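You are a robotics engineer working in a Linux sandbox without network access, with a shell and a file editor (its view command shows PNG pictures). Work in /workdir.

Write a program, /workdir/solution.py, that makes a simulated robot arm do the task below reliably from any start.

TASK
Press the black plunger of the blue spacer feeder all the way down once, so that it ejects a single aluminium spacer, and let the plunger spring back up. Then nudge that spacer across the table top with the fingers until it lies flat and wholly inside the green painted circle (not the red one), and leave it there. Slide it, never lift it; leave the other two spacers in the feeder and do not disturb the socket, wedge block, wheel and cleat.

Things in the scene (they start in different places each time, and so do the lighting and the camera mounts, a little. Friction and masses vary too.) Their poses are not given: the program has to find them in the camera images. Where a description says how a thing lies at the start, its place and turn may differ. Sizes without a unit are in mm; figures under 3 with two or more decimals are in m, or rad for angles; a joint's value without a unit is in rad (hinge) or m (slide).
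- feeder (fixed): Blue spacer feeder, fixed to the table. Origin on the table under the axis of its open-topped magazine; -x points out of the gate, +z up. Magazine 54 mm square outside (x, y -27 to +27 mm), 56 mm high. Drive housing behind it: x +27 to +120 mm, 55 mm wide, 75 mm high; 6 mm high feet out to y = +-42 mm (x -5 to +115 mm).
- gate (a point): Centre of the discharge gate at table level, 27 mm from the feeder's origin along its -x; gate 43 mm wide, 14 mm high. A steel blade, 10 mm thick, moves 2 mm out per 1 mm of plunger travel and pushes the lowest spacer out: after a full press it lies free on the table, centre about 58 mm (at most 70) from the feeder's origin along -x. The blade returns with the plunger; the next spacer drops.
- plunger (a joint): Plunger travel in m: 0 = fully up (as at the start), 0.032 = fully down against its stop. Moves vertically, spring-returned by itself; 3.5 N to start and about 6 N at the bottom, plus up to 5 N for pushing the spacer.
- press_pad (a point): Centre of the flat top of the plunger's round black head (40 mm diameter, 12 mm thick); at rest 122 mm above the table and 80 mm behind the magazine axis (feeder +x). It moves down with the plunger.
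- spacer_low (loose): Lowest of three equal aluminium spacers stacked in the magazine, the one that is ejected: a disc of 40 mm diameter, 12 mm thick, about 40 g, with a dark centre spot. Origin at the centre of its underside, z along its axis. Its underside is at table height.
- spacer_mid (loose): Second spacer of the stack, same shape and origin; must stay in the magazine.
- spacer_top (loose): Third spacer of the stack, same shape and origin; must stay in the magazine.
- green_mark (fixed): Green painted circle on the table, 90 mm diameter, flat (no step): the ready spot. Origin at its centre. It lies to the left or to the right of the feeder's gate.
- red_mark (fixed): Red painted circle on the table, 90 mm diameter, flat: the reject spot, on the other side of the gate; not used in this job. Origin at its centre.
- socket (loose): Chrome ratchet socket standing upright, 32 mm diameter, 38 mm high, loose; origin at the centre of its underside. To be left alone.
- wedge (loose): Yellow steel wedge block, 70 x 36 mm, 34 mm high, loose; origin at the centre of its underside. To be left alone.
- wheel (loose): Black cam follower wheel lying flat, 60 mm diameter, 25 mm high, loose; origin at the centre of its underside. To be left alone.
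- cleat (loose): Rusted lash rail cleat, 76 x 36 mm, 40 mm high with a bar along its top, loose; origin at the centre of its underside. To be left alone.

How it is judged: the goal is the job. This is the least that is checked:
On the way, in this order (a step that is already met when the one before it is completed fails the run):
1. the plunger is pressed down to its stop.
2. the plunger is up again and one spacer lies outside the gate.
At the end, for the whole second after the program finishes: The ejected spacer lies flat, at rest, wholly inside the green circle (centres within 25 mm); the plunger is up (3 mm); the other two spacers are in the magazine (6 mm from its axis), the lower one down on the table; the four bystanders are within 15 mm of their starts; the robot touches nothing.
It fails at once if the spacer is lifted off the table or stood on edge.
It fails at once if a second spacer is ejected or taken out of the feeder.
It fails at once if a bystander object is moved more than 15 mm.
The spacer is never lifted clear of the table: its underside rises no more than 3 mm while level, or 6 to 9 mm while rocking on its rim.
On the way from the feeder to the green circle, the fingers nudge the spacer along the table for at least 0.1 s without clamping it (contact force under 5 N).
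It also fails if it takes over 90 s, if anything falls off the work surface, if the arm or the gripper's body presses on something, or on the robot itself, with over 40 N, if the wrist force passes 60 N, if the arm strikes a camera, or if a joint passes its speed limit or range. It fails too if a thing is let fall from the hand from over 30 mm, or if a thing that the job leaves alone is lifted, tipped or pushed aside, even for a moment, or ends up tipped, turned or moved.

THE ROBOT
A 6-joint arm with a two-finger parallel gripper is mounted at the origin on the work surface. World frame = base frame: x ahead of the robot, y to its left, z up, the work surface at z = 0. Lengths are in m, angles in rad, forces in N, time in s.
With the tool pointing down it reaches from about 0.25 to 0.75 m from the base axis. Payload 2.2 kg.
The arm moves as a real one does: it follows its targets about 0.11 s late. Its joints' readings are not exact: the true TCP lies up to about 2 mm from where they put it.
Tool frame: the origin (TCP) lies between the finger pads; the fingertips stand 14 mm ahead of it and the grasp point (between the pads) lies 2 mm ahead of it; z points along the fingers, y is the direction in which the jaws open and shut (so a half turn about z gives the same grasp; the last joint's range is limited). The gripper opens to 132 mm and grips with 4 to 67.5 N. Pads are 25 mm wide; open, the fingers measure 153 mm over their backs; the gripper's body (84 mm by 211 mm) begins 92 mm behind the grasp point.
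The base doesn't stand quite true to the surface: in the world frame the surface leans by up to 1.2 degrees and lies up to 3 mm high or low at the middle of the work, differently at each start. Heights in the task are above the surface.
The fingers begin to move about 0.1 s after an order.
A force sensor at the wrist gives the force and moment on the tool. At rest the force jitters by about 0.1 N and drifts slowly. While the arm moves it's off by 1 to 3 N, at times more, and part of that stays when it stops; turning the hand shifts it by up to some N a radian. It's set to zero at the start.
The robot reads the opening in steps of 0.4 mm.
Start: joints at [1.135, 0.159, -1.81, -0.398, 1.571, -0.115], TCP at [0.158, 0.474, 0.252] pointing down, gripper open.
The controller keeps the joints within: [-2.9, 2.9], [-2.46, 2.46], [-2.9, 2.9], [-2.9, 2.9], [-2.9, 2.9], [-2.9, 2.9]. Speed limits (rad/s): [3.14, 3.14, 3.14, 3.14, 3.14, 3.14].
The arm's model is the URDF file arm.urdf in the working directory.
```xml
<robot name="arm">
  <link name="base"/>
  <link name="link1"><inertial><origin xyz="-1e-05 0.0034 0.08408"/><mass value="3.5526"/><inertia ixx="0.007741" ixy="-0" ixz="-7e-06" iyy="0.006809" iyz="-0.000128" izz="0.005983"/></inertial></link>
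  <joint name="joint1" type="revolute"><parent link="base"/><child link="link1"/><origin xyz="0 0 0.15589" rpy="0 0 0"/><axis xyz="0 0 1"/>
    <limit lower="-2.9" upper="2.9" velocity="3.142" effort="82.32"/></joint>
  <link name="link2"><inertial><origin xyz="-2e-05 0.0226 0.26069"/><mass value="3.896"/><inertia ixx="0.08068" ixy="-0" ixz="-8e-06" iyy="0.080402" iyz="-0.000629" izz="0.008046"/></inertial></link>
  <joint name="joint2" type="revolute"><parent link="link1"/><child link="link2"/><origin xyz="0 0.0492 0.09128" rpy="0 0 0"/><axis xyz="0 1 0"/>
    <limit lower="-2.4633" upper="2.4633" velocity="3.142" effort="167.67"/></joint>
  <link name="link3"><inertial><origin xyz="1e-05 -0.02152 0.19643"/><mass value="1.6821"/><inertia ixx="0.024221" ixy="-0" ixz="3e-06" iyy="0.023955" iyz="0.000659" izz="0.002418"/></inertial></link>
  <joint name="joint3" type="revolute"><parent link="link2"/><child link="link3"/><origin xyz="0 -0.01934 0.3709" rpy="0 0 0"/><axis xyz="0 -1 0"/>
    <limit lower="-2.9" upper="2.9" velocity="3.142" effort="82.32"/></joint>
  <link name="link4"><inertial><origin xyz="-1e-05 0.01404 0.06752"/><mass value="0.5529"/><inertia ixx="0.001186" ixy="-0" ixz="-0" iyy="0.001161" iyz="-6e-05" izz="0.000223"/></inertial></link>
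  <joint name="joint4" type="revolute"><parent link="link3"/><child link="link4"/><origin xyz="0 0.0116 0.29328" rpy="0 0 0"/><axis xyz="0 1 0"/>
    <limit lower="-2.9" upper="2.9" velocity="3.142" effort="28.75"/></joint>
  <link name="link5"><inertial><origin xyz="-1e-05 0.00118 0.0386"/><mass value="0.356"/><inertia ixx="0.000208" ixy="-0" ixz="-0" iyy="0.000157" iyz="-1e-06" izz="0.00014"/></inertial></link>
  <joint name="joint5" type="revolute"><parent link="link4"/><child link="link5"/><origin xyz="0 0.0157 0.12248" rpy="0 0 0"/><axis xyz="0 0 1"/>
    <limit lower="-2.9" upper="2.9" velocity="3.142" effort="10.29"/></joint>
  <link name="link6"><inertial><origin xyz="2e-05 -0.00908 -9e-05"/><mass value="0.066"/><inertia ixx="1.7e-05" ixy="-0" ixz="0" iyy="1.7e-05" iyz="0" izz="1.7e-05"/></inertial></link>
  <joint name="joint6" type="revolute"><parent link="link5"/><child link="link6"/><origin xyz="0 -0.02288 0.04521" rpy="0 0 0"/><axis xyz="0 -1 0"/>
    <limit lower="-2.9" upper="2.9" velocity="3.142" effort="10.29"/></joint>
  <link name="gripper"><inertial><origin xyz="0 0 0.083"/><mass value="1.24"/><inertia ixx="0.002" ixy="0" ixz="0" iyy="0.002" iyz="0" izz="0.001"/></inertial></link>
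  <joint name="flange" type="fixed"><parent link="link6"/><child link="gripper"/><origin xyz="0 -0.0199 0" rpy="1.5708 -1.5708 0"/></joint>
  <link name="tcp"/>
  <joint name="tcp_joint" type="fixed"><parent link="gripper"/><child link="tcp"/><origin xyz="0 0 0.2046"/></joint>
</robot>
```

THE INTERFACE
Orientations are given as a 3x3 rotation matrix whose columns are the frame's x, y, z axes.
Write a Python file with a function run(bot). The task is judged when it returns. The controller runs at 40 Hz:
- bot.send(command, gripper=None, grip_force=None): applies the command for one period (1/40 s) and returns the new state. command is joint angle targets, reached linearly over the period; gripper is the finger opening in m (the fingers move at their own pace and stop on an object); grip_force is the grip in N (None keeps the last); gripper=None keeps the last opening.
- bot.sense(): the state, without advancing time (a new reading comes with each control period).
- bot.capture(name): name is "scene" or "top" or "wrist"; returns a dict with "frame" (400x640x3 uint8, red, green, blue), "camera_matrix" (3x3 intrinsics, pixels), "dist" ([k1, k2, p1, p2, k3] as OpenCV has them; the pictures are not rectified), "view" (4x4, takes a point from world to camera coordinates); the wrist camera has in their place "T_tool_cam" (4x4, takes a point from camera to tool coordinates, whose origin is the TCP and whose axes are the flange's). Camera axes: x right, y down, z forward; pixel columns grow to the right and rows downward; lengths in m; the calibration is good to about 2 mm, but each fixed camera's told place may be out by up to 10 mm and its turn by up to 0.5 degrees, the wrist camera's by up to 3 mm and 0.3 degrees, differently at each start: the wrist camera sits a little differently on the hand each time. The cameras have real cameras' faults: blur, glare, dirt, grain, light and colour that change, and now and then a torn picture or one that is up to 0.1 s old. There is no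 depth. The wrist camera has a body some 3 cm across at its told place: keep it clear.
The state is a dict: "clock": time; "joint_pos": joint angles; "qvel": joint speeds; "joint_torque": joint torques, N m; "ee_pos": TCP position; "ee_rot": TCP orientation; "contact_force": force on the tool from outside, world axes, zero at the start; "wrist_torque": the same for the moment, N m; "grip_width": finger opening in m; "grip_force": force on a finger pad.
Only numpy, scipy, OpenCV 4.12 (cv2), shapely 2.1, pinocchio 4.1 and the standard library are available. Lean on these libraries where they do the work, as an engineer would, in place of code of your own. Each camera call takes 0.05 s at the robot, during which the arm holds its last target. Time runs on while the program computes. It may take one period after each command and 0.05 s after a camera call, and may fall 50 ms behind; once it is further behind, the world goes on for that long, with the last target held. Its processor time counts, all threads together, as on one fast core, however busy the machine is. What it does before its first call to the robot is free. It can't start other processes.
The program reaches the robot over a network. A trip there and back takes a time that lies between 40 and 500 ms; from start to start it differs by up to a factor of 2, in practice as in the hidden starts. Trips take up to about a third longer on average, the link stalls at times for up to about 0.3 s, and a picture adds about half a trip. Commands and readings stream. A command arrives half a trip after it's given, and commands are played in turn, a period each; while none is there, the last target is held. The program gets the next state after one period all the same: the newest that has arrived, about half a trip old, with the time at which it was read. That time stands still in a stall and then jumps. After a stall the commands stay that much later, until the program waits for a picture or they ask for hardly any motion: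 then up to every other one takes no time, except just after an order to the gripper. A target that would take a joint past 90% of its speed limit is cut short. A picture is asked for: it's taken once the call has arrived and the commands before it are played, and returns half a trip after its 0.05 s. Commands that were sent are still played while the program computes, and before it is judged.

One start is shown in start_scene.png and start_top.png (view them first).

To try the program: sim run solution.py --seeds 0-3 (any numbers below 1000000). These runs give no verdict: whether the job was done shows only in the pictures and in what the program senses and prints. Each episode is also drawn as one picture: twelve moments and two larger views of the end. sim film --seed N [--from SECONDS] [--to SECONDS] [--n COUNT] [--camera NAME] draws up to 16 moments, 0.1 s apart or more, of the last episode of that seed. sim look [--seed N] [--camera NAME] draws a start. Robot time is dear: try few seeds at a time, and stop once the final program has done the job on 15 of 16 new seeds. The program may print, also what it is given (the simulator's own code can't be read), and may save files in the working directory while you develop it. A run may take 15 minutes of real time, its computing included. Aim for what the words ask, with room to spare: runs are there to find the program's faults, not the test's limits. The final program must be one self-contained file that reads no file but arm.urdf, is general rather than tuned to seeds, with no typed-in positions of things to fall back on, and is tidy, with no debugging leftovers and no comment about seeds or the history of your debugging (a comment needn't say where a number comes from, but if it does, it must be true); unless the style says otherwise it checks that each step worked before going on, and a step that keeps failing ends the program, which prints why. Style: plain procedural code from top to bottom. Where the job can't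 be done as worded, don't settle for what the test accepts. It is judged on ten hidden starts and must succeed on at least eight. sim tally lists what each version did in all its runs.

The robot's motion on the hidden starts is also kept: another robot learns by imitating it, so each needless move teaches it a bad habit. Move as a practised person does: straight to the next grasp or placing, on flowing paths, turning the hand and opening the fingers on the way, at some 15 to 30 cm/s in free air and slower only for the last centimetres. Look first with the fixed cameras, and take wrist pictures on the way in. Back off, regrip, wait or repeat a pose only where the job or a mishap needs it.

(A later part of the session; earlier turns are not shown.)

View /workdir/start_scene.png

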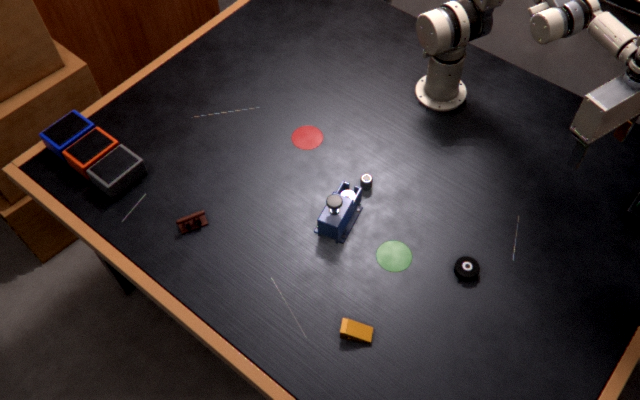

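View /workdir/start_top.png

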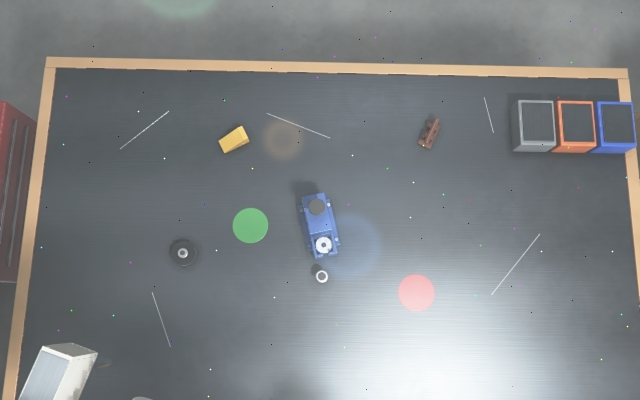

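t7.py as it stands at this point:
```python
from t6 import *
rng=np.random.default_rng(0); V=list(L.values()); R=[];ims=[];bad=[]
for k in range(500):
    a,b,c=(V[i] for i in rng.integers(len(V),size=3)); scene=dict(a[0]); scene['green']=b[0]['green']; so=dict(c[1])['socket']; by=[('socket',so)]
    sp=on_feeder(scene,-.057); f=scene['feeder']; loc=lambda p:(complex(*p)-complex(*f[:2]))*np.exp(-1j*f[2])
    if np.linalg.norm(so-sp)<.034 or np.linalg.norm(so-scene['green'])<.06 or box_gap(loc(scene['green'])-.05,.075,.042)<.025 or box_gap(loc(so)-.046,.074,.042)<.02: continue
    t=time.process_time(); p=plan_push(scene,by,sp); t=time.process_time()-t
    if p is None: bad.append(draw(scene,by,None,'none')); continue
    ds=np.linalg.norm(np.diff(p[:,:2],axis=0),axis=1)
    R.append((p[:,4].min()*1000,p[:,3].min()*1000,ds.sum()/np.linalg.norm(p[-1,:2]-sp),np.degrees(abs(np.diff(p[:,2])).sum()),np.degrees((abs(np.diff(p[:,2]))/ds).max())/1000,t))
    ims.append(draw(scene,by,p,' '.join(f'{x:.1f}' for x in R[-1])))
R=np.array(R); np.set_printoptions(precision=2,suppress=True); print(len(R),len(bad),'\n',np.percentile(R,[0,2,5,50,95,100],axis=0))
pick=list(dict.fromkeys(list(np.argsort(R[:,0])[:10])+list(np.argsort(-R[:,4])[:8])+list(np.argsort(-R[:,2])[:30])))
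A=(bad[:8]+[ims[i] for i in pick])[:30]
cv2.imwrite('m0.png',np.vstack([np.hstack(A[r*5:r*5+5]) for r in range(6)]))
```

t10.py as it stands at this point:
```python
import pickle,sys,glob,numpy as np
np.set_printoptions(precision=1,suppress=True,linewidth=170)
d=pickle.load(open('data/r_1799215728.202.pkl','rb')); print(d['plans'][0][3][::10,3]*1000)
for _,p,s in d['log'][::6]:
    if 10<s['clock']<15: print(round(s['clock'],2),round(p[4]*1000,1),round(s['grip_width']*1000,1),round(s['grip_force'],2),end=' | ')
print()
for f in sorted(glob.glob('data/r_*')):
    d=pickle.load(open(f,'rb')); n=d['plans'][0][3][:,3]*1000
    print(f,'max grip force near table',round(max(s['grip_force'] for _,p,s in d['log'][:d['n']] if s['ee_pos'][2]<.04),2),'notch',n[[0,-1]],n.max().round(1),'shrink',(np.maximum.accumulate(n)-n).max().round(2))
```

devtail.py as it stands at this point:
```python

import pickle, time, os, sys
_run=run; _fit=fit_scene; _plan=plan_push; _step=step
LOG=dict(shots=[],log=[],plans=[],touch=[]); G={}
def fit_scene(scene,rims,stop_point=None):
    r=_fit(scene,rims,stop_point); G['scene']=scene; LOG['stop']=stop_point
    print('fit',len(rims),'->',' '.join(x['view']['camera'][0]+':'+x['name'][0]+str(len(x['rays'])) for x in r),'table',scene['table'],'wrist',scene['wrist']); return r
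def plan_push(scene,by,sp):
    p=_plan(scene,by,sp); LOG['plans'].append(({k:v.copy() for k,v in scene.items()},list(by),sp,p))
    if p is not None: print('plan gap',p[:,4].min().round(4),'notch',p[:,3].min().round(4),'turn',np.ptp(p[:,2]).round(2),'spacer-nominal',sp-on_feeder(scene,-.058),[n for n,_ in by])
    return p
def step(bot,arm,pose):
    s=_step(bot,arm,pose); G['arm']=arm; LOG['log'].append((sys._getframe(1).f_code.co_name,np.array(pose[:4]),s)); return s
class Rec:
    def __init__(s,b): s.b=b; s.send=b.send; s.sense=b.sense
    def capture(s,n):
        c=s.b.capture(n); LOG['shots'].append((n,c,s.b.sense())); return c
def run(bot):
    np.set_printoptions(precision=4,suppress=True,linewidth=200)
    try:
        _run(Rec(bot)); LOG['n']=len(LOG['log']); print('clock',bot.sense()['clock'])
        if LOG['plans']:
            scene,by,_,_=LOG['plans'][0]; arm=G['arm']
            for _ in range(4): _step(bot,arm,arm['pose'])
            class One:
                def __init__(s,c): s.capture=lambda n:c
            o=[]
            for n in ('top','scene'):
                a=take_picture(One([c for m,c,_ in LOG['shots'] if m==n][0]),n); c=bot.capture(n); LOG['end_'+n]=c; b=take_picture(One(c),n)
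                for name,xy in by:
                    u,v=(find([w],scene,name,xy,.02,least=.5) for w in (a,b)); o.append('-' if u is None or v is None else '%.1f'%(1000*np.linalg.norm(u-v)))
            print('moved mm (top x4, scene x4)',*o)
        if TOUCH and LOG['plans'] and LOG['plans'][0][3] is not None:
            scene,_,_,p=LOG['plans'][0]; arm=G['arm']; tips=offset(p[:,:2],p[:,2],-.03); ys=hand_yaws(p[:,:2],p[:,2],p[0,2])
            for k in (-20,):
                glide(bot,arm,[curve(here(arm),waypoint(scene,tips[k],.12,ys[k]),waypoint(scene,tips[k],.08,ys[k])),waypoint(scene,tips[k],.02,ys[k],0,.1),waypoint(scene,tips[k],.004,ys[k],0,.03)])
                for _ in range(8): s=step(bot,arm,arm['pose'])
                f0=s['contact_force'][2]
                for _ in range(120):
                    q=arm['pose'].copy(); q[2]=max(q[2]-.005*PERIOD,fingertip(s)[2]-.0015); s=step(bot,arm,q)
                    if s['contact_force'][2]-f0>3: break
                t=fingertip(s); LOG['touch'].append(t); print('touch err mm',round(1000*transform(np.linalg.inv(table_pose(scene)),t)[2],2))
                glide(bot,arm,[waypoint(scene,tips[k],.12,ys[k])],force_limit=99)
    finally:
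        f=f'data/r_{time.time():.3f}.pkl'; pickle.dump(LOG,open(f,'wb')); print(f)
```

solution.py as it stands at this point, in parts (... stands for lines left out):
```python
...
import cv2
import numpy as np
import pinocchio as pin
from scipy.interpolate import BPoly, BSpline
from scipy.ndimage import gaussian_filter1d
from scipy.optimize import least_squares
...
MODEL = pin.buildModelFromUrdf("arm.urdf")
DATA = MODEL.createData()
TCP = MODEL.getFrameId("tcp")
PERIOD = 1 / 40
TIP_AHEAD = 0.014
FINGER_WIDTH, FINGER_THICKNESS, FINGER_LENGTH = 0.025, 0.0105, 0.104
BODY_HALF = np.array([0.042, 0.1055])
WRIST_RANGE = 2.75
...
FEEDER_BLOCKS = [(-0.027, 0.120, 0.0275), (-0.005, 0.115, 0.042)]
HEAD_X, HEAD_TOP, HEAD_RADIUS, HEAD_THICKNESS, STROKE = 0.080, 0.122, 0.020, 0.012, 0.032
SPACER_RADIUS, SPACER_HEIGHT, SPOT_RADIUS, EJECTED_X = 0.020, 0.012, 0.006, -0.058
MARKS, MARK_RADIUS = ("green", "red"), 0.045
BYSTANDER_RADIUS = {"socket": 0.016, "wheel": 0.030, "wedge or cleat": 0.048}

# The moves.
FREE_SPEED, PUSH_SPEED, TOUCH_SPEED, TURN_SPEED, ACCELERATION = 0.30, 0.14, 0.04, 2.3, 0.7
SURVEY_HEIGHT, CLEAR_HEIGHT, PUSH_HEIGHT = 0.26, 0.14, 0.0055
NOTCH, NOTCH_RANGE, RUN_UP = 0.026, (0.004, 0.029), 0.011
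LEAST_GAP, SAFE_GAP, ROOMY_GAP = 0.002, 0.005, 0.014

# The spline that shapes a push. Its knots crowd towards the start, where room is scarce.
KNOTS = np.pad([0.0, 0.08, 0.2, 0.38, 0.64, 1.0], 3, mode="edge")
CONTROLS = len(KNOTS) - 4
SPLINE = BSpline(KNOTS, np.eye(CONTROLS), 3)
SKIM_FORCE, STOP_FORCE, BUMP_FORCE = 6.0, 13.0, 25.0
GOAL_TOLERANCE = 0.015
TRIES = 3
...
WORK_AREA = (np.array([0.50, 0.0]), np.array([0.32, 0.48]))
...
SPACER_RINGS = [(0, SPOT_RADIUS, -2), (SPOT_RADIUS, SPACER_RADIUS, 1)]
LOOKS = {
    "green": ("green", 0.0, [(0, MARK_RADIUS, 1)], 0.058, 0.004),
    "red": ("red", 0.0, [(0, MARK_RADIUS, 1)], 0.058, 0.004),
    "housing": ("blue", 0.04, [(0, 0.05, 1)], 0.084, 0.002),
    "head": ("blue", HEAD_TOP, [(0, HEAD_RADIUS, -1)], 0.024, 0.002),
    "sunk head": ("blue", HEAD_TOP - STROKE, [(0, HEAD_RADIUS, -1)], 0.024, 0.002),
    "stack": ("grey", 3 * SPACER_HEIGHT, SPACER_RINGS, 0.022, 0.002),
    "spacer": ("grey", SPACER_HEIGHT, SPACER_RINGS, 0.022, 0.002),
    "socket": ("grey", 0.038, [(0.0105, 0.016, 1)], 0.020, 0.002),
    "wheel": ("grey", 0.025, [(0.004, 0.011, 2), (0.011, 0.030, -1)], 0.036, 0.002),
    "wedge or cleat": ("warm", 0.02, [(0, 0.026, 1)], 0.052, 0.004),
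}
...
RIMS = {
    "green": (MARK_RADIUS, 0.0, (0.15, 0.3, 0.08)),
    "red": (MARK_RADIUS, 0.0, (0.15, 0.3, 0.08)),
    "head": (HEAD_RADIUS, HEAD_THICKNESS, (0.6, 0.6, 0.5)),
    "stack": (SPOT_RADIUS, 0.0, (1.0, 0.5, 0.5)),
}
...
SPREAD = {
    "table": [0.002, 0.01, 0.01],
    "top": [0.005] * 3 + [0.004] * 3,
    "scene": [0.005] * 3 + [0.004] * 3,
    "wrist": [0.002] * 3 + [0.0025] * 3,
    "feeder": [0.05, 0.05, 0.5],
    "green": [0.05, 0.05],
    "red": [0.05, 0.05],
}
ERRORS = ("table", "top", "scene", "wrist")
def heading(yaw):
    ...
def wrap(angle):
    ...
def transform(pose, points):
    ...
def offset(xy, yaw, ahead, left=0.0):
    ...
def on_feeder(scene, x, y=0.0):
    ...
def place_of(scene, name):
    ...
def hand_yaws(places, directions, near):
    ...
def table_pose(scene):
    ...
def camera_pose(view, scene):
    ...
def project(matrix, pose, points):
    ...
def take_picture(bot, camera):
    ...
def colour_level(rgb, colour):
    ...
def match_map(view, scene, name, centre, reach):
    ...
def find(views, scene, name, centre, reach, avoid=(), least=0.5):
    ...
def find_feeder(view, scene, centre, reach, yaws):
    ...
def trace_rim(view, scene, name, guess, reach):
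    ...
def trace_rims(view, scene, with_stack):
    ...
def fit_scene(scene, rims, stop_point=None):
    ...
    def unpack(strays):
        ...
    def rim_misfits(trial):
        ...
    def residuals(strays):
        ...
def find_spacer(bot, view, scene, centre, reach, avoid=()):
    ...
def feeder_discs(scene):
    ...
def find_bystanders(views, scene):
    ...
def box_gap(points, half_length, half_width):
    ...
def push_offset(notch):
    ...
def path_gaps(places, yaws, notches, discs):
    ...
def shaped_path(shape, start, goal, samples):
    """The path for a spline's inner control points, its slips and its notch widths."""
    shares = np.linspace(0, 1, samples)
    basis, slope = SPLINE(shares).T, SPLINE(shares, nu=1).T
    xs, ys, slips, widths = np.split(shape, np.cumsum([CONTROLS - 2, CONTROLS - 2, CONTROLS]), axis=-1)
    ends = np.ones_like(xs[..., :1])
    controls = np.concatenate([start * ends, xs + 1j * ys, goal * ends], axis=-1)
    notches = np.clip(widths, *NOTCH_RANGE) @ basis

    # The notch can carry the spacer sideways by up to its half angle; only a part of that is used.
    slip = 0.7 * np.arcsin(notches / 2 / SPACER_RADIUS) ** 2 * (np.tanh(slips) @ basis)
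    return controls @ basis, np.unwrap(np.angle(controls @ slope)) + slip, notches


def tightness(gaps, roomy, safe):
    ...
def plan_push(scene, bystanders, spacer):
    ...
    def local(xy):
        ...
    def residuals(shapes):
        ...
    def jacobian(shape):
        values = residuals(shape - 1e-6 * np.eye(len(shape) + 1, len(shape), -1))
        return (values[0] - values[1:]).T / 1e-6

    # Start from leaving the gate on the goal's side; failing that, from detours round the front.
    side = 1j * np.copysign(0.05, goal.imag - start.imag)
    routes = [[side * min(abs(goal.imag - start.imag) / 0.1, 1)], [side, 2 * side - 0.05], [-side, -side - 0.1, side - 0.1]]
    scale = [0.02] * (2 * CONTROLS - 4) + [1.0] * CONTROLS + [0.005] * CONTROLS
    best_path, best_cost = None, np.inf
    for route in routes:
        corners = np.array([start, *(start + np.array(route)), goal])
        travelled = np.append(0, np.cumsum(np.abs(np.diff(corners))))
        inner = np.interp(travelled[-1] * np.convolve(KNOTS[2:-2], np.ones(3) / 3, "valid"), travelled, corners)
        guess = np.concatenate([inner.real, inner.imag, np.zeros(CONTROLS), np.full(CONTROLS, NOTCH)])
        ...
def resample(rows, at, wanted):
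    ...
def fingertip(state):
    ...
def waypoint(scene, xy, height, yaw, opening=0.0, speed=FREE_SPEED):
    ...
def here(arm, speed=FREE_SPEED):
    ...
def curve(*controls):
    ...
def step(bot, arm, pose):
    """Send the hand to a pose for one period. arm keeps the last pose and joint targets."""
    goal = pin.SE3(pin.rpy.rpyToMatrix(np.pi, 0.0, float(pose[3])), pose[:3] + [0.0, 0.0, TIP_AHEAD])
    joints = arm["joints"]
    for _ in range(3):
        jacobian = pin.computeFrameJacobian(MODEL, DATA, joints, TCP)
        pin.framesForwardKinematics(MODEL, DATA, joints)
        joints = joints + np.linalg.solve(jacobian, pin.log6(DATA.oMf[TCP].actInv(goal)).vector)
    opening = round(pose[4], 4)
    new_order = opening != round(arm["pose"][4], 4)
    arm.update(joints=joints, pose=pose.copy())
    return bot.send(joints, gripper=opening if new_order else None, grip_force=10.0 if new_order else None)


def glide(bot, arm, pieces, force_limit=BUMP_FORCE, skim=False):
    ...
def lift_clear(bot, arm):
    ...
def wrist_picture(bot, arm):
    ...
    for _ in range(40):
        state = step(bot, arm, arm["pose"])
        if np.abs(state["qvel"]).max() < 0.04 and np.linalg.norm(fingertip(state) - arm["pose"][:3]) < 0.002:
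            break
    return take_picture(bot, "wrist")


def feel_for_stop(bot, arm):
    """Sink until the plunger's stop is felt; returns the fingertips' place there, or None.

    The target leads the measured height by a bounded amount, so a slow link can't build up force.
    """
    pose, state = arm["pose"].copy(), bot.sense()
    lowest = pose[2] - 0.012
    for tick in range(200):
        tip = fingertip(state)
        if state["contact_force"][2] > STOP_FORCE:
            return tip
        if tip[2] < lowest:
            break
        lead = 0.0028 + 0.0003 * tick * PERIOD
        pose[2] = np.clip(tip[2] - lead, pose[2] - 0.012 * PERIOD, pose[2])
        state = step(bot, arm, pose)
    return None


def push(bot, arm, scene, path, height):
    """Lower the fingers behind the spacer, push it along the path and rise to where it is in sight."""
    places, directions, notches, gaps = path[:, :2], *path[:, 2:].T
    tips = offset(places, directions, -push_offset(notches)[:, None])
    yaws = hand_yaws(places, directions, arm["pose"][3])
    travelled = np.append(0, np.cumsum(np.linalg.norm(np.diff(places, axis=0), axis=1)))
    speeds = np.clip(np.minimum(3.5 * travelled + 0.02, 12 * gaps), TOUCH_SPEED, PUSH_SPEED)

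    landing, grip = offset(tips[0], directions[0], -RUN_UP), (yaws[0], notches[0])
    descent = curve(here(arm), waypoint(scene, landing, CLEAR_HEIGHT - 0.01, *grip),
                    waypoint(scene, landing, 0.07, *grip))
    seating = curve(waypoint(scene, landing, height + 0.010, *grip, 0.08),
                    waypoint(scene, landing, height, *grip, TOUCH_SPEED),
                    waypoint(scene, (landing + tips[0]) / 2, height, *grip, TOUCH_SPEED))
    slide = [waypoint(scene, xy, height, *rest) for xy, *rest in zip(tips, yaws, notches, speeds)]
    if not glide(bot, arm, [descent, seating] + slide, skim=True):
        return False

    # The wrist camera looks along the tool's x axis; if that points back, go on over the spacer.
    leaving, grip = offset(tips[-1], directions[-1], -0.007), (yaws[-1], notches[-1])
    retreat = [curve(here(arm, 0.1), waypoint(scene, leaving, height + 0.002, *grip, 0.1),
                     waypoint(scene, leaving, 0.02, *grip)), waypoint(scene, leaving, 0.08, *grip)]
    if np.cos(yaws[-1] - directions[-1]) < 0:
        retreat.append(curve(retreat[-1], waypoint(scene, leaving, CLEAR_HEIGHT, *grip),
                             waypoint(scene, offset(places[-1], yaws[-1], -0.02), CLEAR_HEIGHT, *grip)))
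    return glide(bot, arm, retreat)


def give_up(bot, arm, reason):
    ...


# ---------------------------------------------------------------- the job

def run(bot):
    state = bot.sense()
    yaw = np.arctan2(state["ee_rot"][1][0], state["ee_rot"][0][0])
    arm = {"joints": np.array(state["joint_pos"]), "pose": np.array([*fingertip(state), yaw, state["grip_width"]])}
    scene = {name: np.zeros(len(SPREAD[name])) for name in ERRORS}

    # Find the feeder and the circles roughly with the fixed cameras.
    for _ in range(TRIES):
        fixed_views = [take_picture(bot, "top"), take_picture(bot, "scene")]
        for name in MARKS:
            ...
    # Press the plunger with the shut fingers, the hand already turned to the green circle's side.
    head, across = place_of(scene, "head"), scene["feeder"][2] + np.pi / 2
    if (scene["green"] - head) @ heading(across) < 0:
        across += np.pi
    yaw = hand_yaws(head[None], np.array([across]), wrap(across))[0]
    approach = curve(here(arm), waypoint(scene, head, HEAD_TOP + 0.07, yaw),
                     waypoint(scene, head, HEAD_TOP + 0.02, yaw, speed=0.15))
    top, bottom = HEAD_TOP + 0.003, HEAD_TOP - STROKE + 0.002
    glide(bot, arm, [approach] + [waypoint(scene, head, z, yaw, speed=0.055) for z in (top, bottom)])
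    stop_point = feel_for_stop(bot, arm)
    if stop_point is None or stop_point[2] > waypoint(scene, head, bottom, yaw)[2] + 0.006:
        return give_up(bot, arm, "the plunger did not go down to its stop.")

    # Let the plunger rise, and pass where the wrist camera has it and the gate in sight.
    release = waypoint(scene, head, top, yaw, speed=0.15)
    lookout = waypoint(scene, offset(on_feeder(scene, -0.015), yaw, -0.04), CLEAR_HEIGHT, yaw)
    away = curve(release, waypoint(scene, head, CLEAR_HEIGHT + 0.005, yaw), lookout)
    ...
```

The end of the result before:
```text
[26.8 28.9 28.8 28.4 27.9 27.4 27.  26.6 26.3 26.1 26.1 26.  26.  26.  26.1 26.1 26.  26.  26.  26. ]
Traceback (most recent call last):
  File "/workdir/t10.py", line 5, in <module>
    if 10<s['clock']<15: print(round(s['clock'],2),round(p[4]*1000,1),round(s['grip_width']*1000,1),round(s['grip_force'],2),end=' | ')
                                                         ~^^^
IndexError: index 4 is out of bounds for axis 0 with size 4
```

```bash
cd /workdir; sed -i 's/round(p\[4\]\*1000,1),//; s/d\[.plans.\]\[0\]\[3\]\[:,3\]/d["plans"][0][3][:,-2]/' t10.py; python3 t10.py
```

```text
[26.8 28.9 28.8 28.4 27.9 27.4 27.  26.6 26.3 26.1 26.1 26.  26.  26.  26.1 26.1 26.  26.  26.  26. ]
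10.11 26.9 0.0 | 10.26 26.9 0.0 | 10.42 26.9 0.0 | 10.57 26.9 0.0 | 10.71 28.0 0.05 | 10.87 28.4 0.05 | 11.02 28.7 0.05 | 11.17 28.7 0.05 | 11.32 28.7 0.07 | 11.46 28.7 0.1 | 11.62 28.4 0.11 | 11.77 28.0 0.21 | 11.92 27.6 0.31 | 12.07 27.3 0.81 | 12.21 26.9 1.65 | 12.35 26.6 2.73 | 12.52 26.6 3.75 | 12.65 26.2 4.31 | 12.82 26.2 4.66 | 12.97 26.2 4.72 | 13.1 26.2 4.72 | 13.26 26.2 4.34 | 13.42 26.2 4.34 | 13.57 26.2 4.72 | 13.72 26.2 4.76 | 13.86 26.2 4.74 | 14.02 26.2 4.75 | 14.17 26.2 4.76 | 14.32 26.2 4.7 | 14.46 26.2 4.7 | 14.62 26.2 4.71 | 14.77 26.2 4.72 | 14.92 26.2 4.71 | 
data/r_1799214757.681.pkl max grip force near table 1.58 notch [ -24.  -182.6] -24.0 shrink 158.53
data/r_1799214759.782.pkl max grip force near table 0.16 notch [  87.  -218.5] 87.0 shrink 305.43
data/r_1799215530.890.pkl max grip force near table 0.04 notch [ 4.1 26.4] 26.5 shrink 0.07
data/r_1799215547.220.pkl max grip force near table 0.07 notch [25.8 26. ] 26.0 shrink 0.01
data/r_1799215566.859.pkl max grip force near table 0.12 notch [26. 26.] 26.2 shrink 0.35
data/r_1799215583.444.pkl max grip force near table 0.13 notch [18.6 26.5] 26.5 shrink 8.69
data/r_1799215702.215.pkl max grip force near table 0.11 notch [26.  27.4] 29.0 shrink 1.63
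data/r_1799215728.202.pkl max grip force near table 5.15 notch [26.8 26. ] 28.9 shrink 2.93
data/r_1799215745.951.pkl max grip force near table 0.34 notch [25.6 26. ] 26.1 shrink 18.26
data/r_1799215762.370.pkl max grip force near table 0.07 notch [25.9 26. ] 26.0 shrink 0.01
```

```bash
cd /workdir; cat > t11.py <<'E'
import pickle,glob
from solution import *
np.set_printoptions(precision=1,suppress=True,linewidth=190)
for f in sorted(glob.glob('data/r_*')):
    d=pickle.load(open(f,'rb')); L=d['log']; k=[i for i,l in enumerate(L) if 'stop' in l[0]]; stop=d['stop'][2]; vis=L[k[0]-1][1][2]-.002
    z=np.array([fingertip(s)[2] for _,_,s in L[:k[0]]]); F=np.array([s['contact_force'][2] for _,_,s in L[:k[0]]])
    m=(abs(z-vis-STROKE)<.012); z,F=z[m],F[m]; i=np.cumsum(F-F.mean()).argmin()
    print('vision err %.1f'%(1000*(vis-stop)),'onset err %.1f'%(1000*((z[i]+z[i+1])/2-STROKE-stop)),'ticks',len(k),'cmd-stop %.1f'%(1000*(L[k[-1]][1][2]-stop)),'peak %.0f'%max(s['contact_force'][2] for _,_,s in L[:k[-1]+20]),F)
E
python3 t11.py
```

```text
vision err 0.4 onset err -0.9 ticks 36 cmd-stop -3.1 peak 19 [-0.8 -0.8 -0.8 -0.6 -0.7 -0.9 -0.1  0.5  3.7  3.2  5.1  4.3  4.3  4.4  4.7  4.6  5.1]
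vision err -1.6 onset err 0.0 ticks 34 cmd-stop -3.0 peak 16 [-0.2 -0.6 -0.2  0.2 -0.2  2.9  2.5  3.   3.6  4.6  4.3  4.5  4.2  4.4  4.6  4.8]
vision err 1.5 onset err -0.3 ticks 32 cmd-stop -3.0 peak 28 [-1.1  0.1  0.5  0.  -0.2 -0.4  0.4  0.6  3.3  4.2  3.5  4.   4.1  5.4  4.9  4.9]
vision err 0.6 onset err 0.8 ticks 37 cmd-stop -3.0 peak 21 [-0.7 -1.2  0.2  0.1  0.4  0.1  3.4  5.3  3.1  4.8  4.   4.8  4.7  4.1  3.8]
vision err -3.7 onset err -0.9 ticks 57 cmd-stop -3.2 peak 17 [-0.4 -0.4 -0.7  2.1  5.3  4.6  5.2  4.4  4.6  4.3  5.2  5.4  5.5  5.1  4.8]
vision err -2.2 onset err 0.0 ticks 31 cmd-stop -3.0 peak 20 [-0.3 -0.1 -0.4 -0.3  0.7  2.9  3.5  3.1  4.1  4.5  4.6  4.8  4.8  4.7  4.8]
vision err 0.2 onset err 1.0 ticks 53 cmd-stop -3.1 peak 17 [-0.7 -1.2 -0.3 -0.9 -0.4  3.3  5.4  3.4  4.1  5.1  4.6  5.5  5.5  5.3  5.6]
vision err -0.1 onset err -0.3 ticks 45 cmd-stop -3.1 peak 23 [-1.  -0.8  0.   0.4  0.5  0.4  1.5  5.4  3.4  6.3  4.7  4.3  4.7  5.1  4.7  4.9]
vision err -2.5 onset err -1.3 ticks 25 cmd-stop -3.0 peak 20 [-0.7 -0.4 -0.3 -0.1 -0.7  1.1  3.6  4.8  4.6  3.9  5.5  5.1  5.2  5.1  4.9  4.9]
vision err -2.4 onset err 0.7 ticks 25 cmd-stop -2.9 peak 16 [ 0.1 -0.5 -0.7 -0.3  5.1  1.   2.9  4.4  4.6  4.8  4.3  4.   4.1  4.7  4.4]
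```

```bash
cd /workdir; python3 - <<'E'
s=open('solution.py').read()
def rep(a,b):
    global s
    assert s.count(a)==1,a
    s=s.replace(a,b)
rep("NOTCH, NOTCH_RANGE, RUN_UP = 0.026, (0.004, 0.029), 0.011","NOTCH, NOTCH_RANGE, RUN_UP = 0.021, (0.004, 0.022), 0.011")
rep('''    notches = np.clip(widths, *NOTCH_RANGE) @ basis
''','''
    # A notch that narrowed, or a wide one, would wedge the spacer between the pads.
    notches = np.minimum.accumulate(np.clip(widths, *NOTCH_RANGE)[..., ::-1], axis=-1)[..., ::-1] @ basis
''')
rep("slip = 0.7 *","slip = 0.9 *")
rep("np.full(CONTROLS, NOTCH)])","NOTCH + np.linspace(-0.0005, 0, CONTROLS)])")
rep('''    arm.update(joints=joints, pose=pose.copy())
    return bot.send(joints, gripper=opening if new_order else None, grip_force=10.0 if new_order else None)
''','''    state = bot.send(joints, gripper=opening if new_order else None, grip_force=10.0 if new_order else None)
    arm.update(joints=joints, pose=pose.copy())
    arm["felt"].append((fingertip(state)[2], state["contact_force"][2]))
    return state
''')
rep('arm keeps the last pose and joint targets."""','arm keeps the last targets and the felt (height, force)."""')
rep('''    arm = {"joints": np.array(state["joint_pos"]), "pose": np.array([*fingertip(state), yaw, state["grip_width"]])}''','''    pose = np.array([*fingertip(state), yaw, state["grip_width"]])
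    arm = {"joints": np.array(state["joint_pos"]), "pose": pose, "felt": []}''')
a=s.index("def feel_for_stop"); b=s.index("def push(")
s=s[:a]+'''def contact_height(arm, expected):
    """The height, near the expected one, at which the upward force stepped up just now; or None."""
    felt = np.array(arm["felt"][-60:])
    heights, forces = felt[np.abs(felt[:, 0] - expected) < 0.012].T
    if len(forces) < 6:
        return None
    last_free = np.cumsum(forces - forces.mean())[:-1].argmin()
    rise = forces[last_free + 1:].mean() - forces[:last_free + 1].mean()
    return max(heights[last_free], expected - 0.002) if rise > 2.5 else None


def feel_for_stop(bot, arm, expected_top):
    """Finish the plunger's stroke; returns the fingertips' place when the stop is felt, or None.

    The target goes straight to a full stroke below the first contact. Past that it leads the measured
    height by a bounded amount, so a slow link can't build up force.
    """
    pose, state = arm["pose"].copy(), bot.sense()
    top = contact_height(arm, expected_top)
    full_stroke = pose[2] if top is None else top - STROKE - 0.0032
    for tick in range(200):
        tip = fingertip(state)
        if state["contact_force"][2] > STOP_FORCE:
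            return tip if tip[2] < expected_top - STROKE + 0.008 else None
        if tip[2] < expected_top - STROKE - 0.01:
            break
        lead = 0.003 + 0.0003 * tick * PERIOD
        pose[2] = np.clip(min(full_stroke, tip[2] - lead), pose[2] - 0.03 * PERIOD, pose[2])
        state = step(bot, arm, pose)
    return None


def widen_notch(bot, arm):
    """Open the fingers a little, and hold still for as long as they bear on the spacer."""
    pose = arm["pose"] + [0, 0, 0, 0, 0.006]
    for _ in range(20):
        if step(bot, arm, pose)["grip_force"] < 0.3:
            break


'''+s[b:]
rep('''    if not glide(bot, arm, [descent, seating] + slide, skim=True):
        return False
''','''    arrived = glide(bot, arm, [descent, seating] + slide, skim=True)
    widen_notch(bot, arm)
    if not arrived:
        return False
''')
rep("-0.007), (yaws[-1], notches[-1])",'-0.007), arm["pose"][3:]')
rep('''[curve(here(arm, 0.1), waypoint(scene, leaving, height + 0.002, *grip, 0.1),''','''[curve(here(arm, 0.05), waypoint(scene, leaving, height, *grip, 0.08),''')
rep("HEAD_TOP - STROKE + 0.002\n","HEAD_TOP - STROKE + 0.003\n")
rep('''    stop_point = feel_for_stop(bot, arm)
    if stop_point is None or stop_point[2] > waypoint(scene, head, bottom, yaw)[2] + 0.006:''','''    stop_point = feel_for_stop(bot, arm, waypoint(scene, head, HEAD_TOP, yaw)[2])
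    if stop_point is None:''')
open('solution.py','w').write(s)
t=open('devtail.py').read()
t=t.replace("print('clock',bot.sense()['clock'])","print('clock',bot.sense()['clock'],'max pad force %.2f'%max([0]+[s['grip_force'] for _,p,s in LOG['log'] if s['ee_pos'][2]<.1]),'stop ticks',sum('stop' in l[0] for l in LOG['log']))")
open('devtail.py','w').write(t)
E
OMP_NUM_THREADS=1 python3 t6.py .026;OMP_NUM_THREADS=1 python3 t7.py
```

View /workdir/m0.png

```text
65 none
75 none
start none
0.026 median [10.   20.35  1.   14.32  0.18 10.17  0.02] max [ 10.    21.08   1.49 139.1    3.77  16.89   0.29]
[[ 29.     3.08   4.96   1.06  66.74   2.22   8.83   0.14]
 [ 79.     4.68  10.72   1.28 107.24   1.28   8.69   0.2 ]
 [ 55.     7.04  21.08   1.49 139.1    3.77  16.89   0.23]
 [ 22.     7.86  12.99   1.01  20.19   0.59   2.29   0.02]
 [  6.     9.56  18.52   1.    11.28   0.57   8.89   0.03]
 [ 35.     9.66  20.81   1.17  89.31   1.54  16.71   0.29]
 [ 53.     9.86  20.97   1.06  56.29   0.57  15.36   0.13]]
474 5 
 [[  3.16   4.     1.     1.1    0.02   0.01]
 [  7.33  18.37   1.     2.56   0.04   0.01]
 [  9.72  19.92   1.     2.95   0.05   0.01]
 [ 10.    20.34   1.    15.64   0.21   0.02]
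 [ 10.    20.86   1.12  75.35   0.96   0.07]
 [ 10.    21.24   3.77 239.29   5.18   0.3 ]]
```

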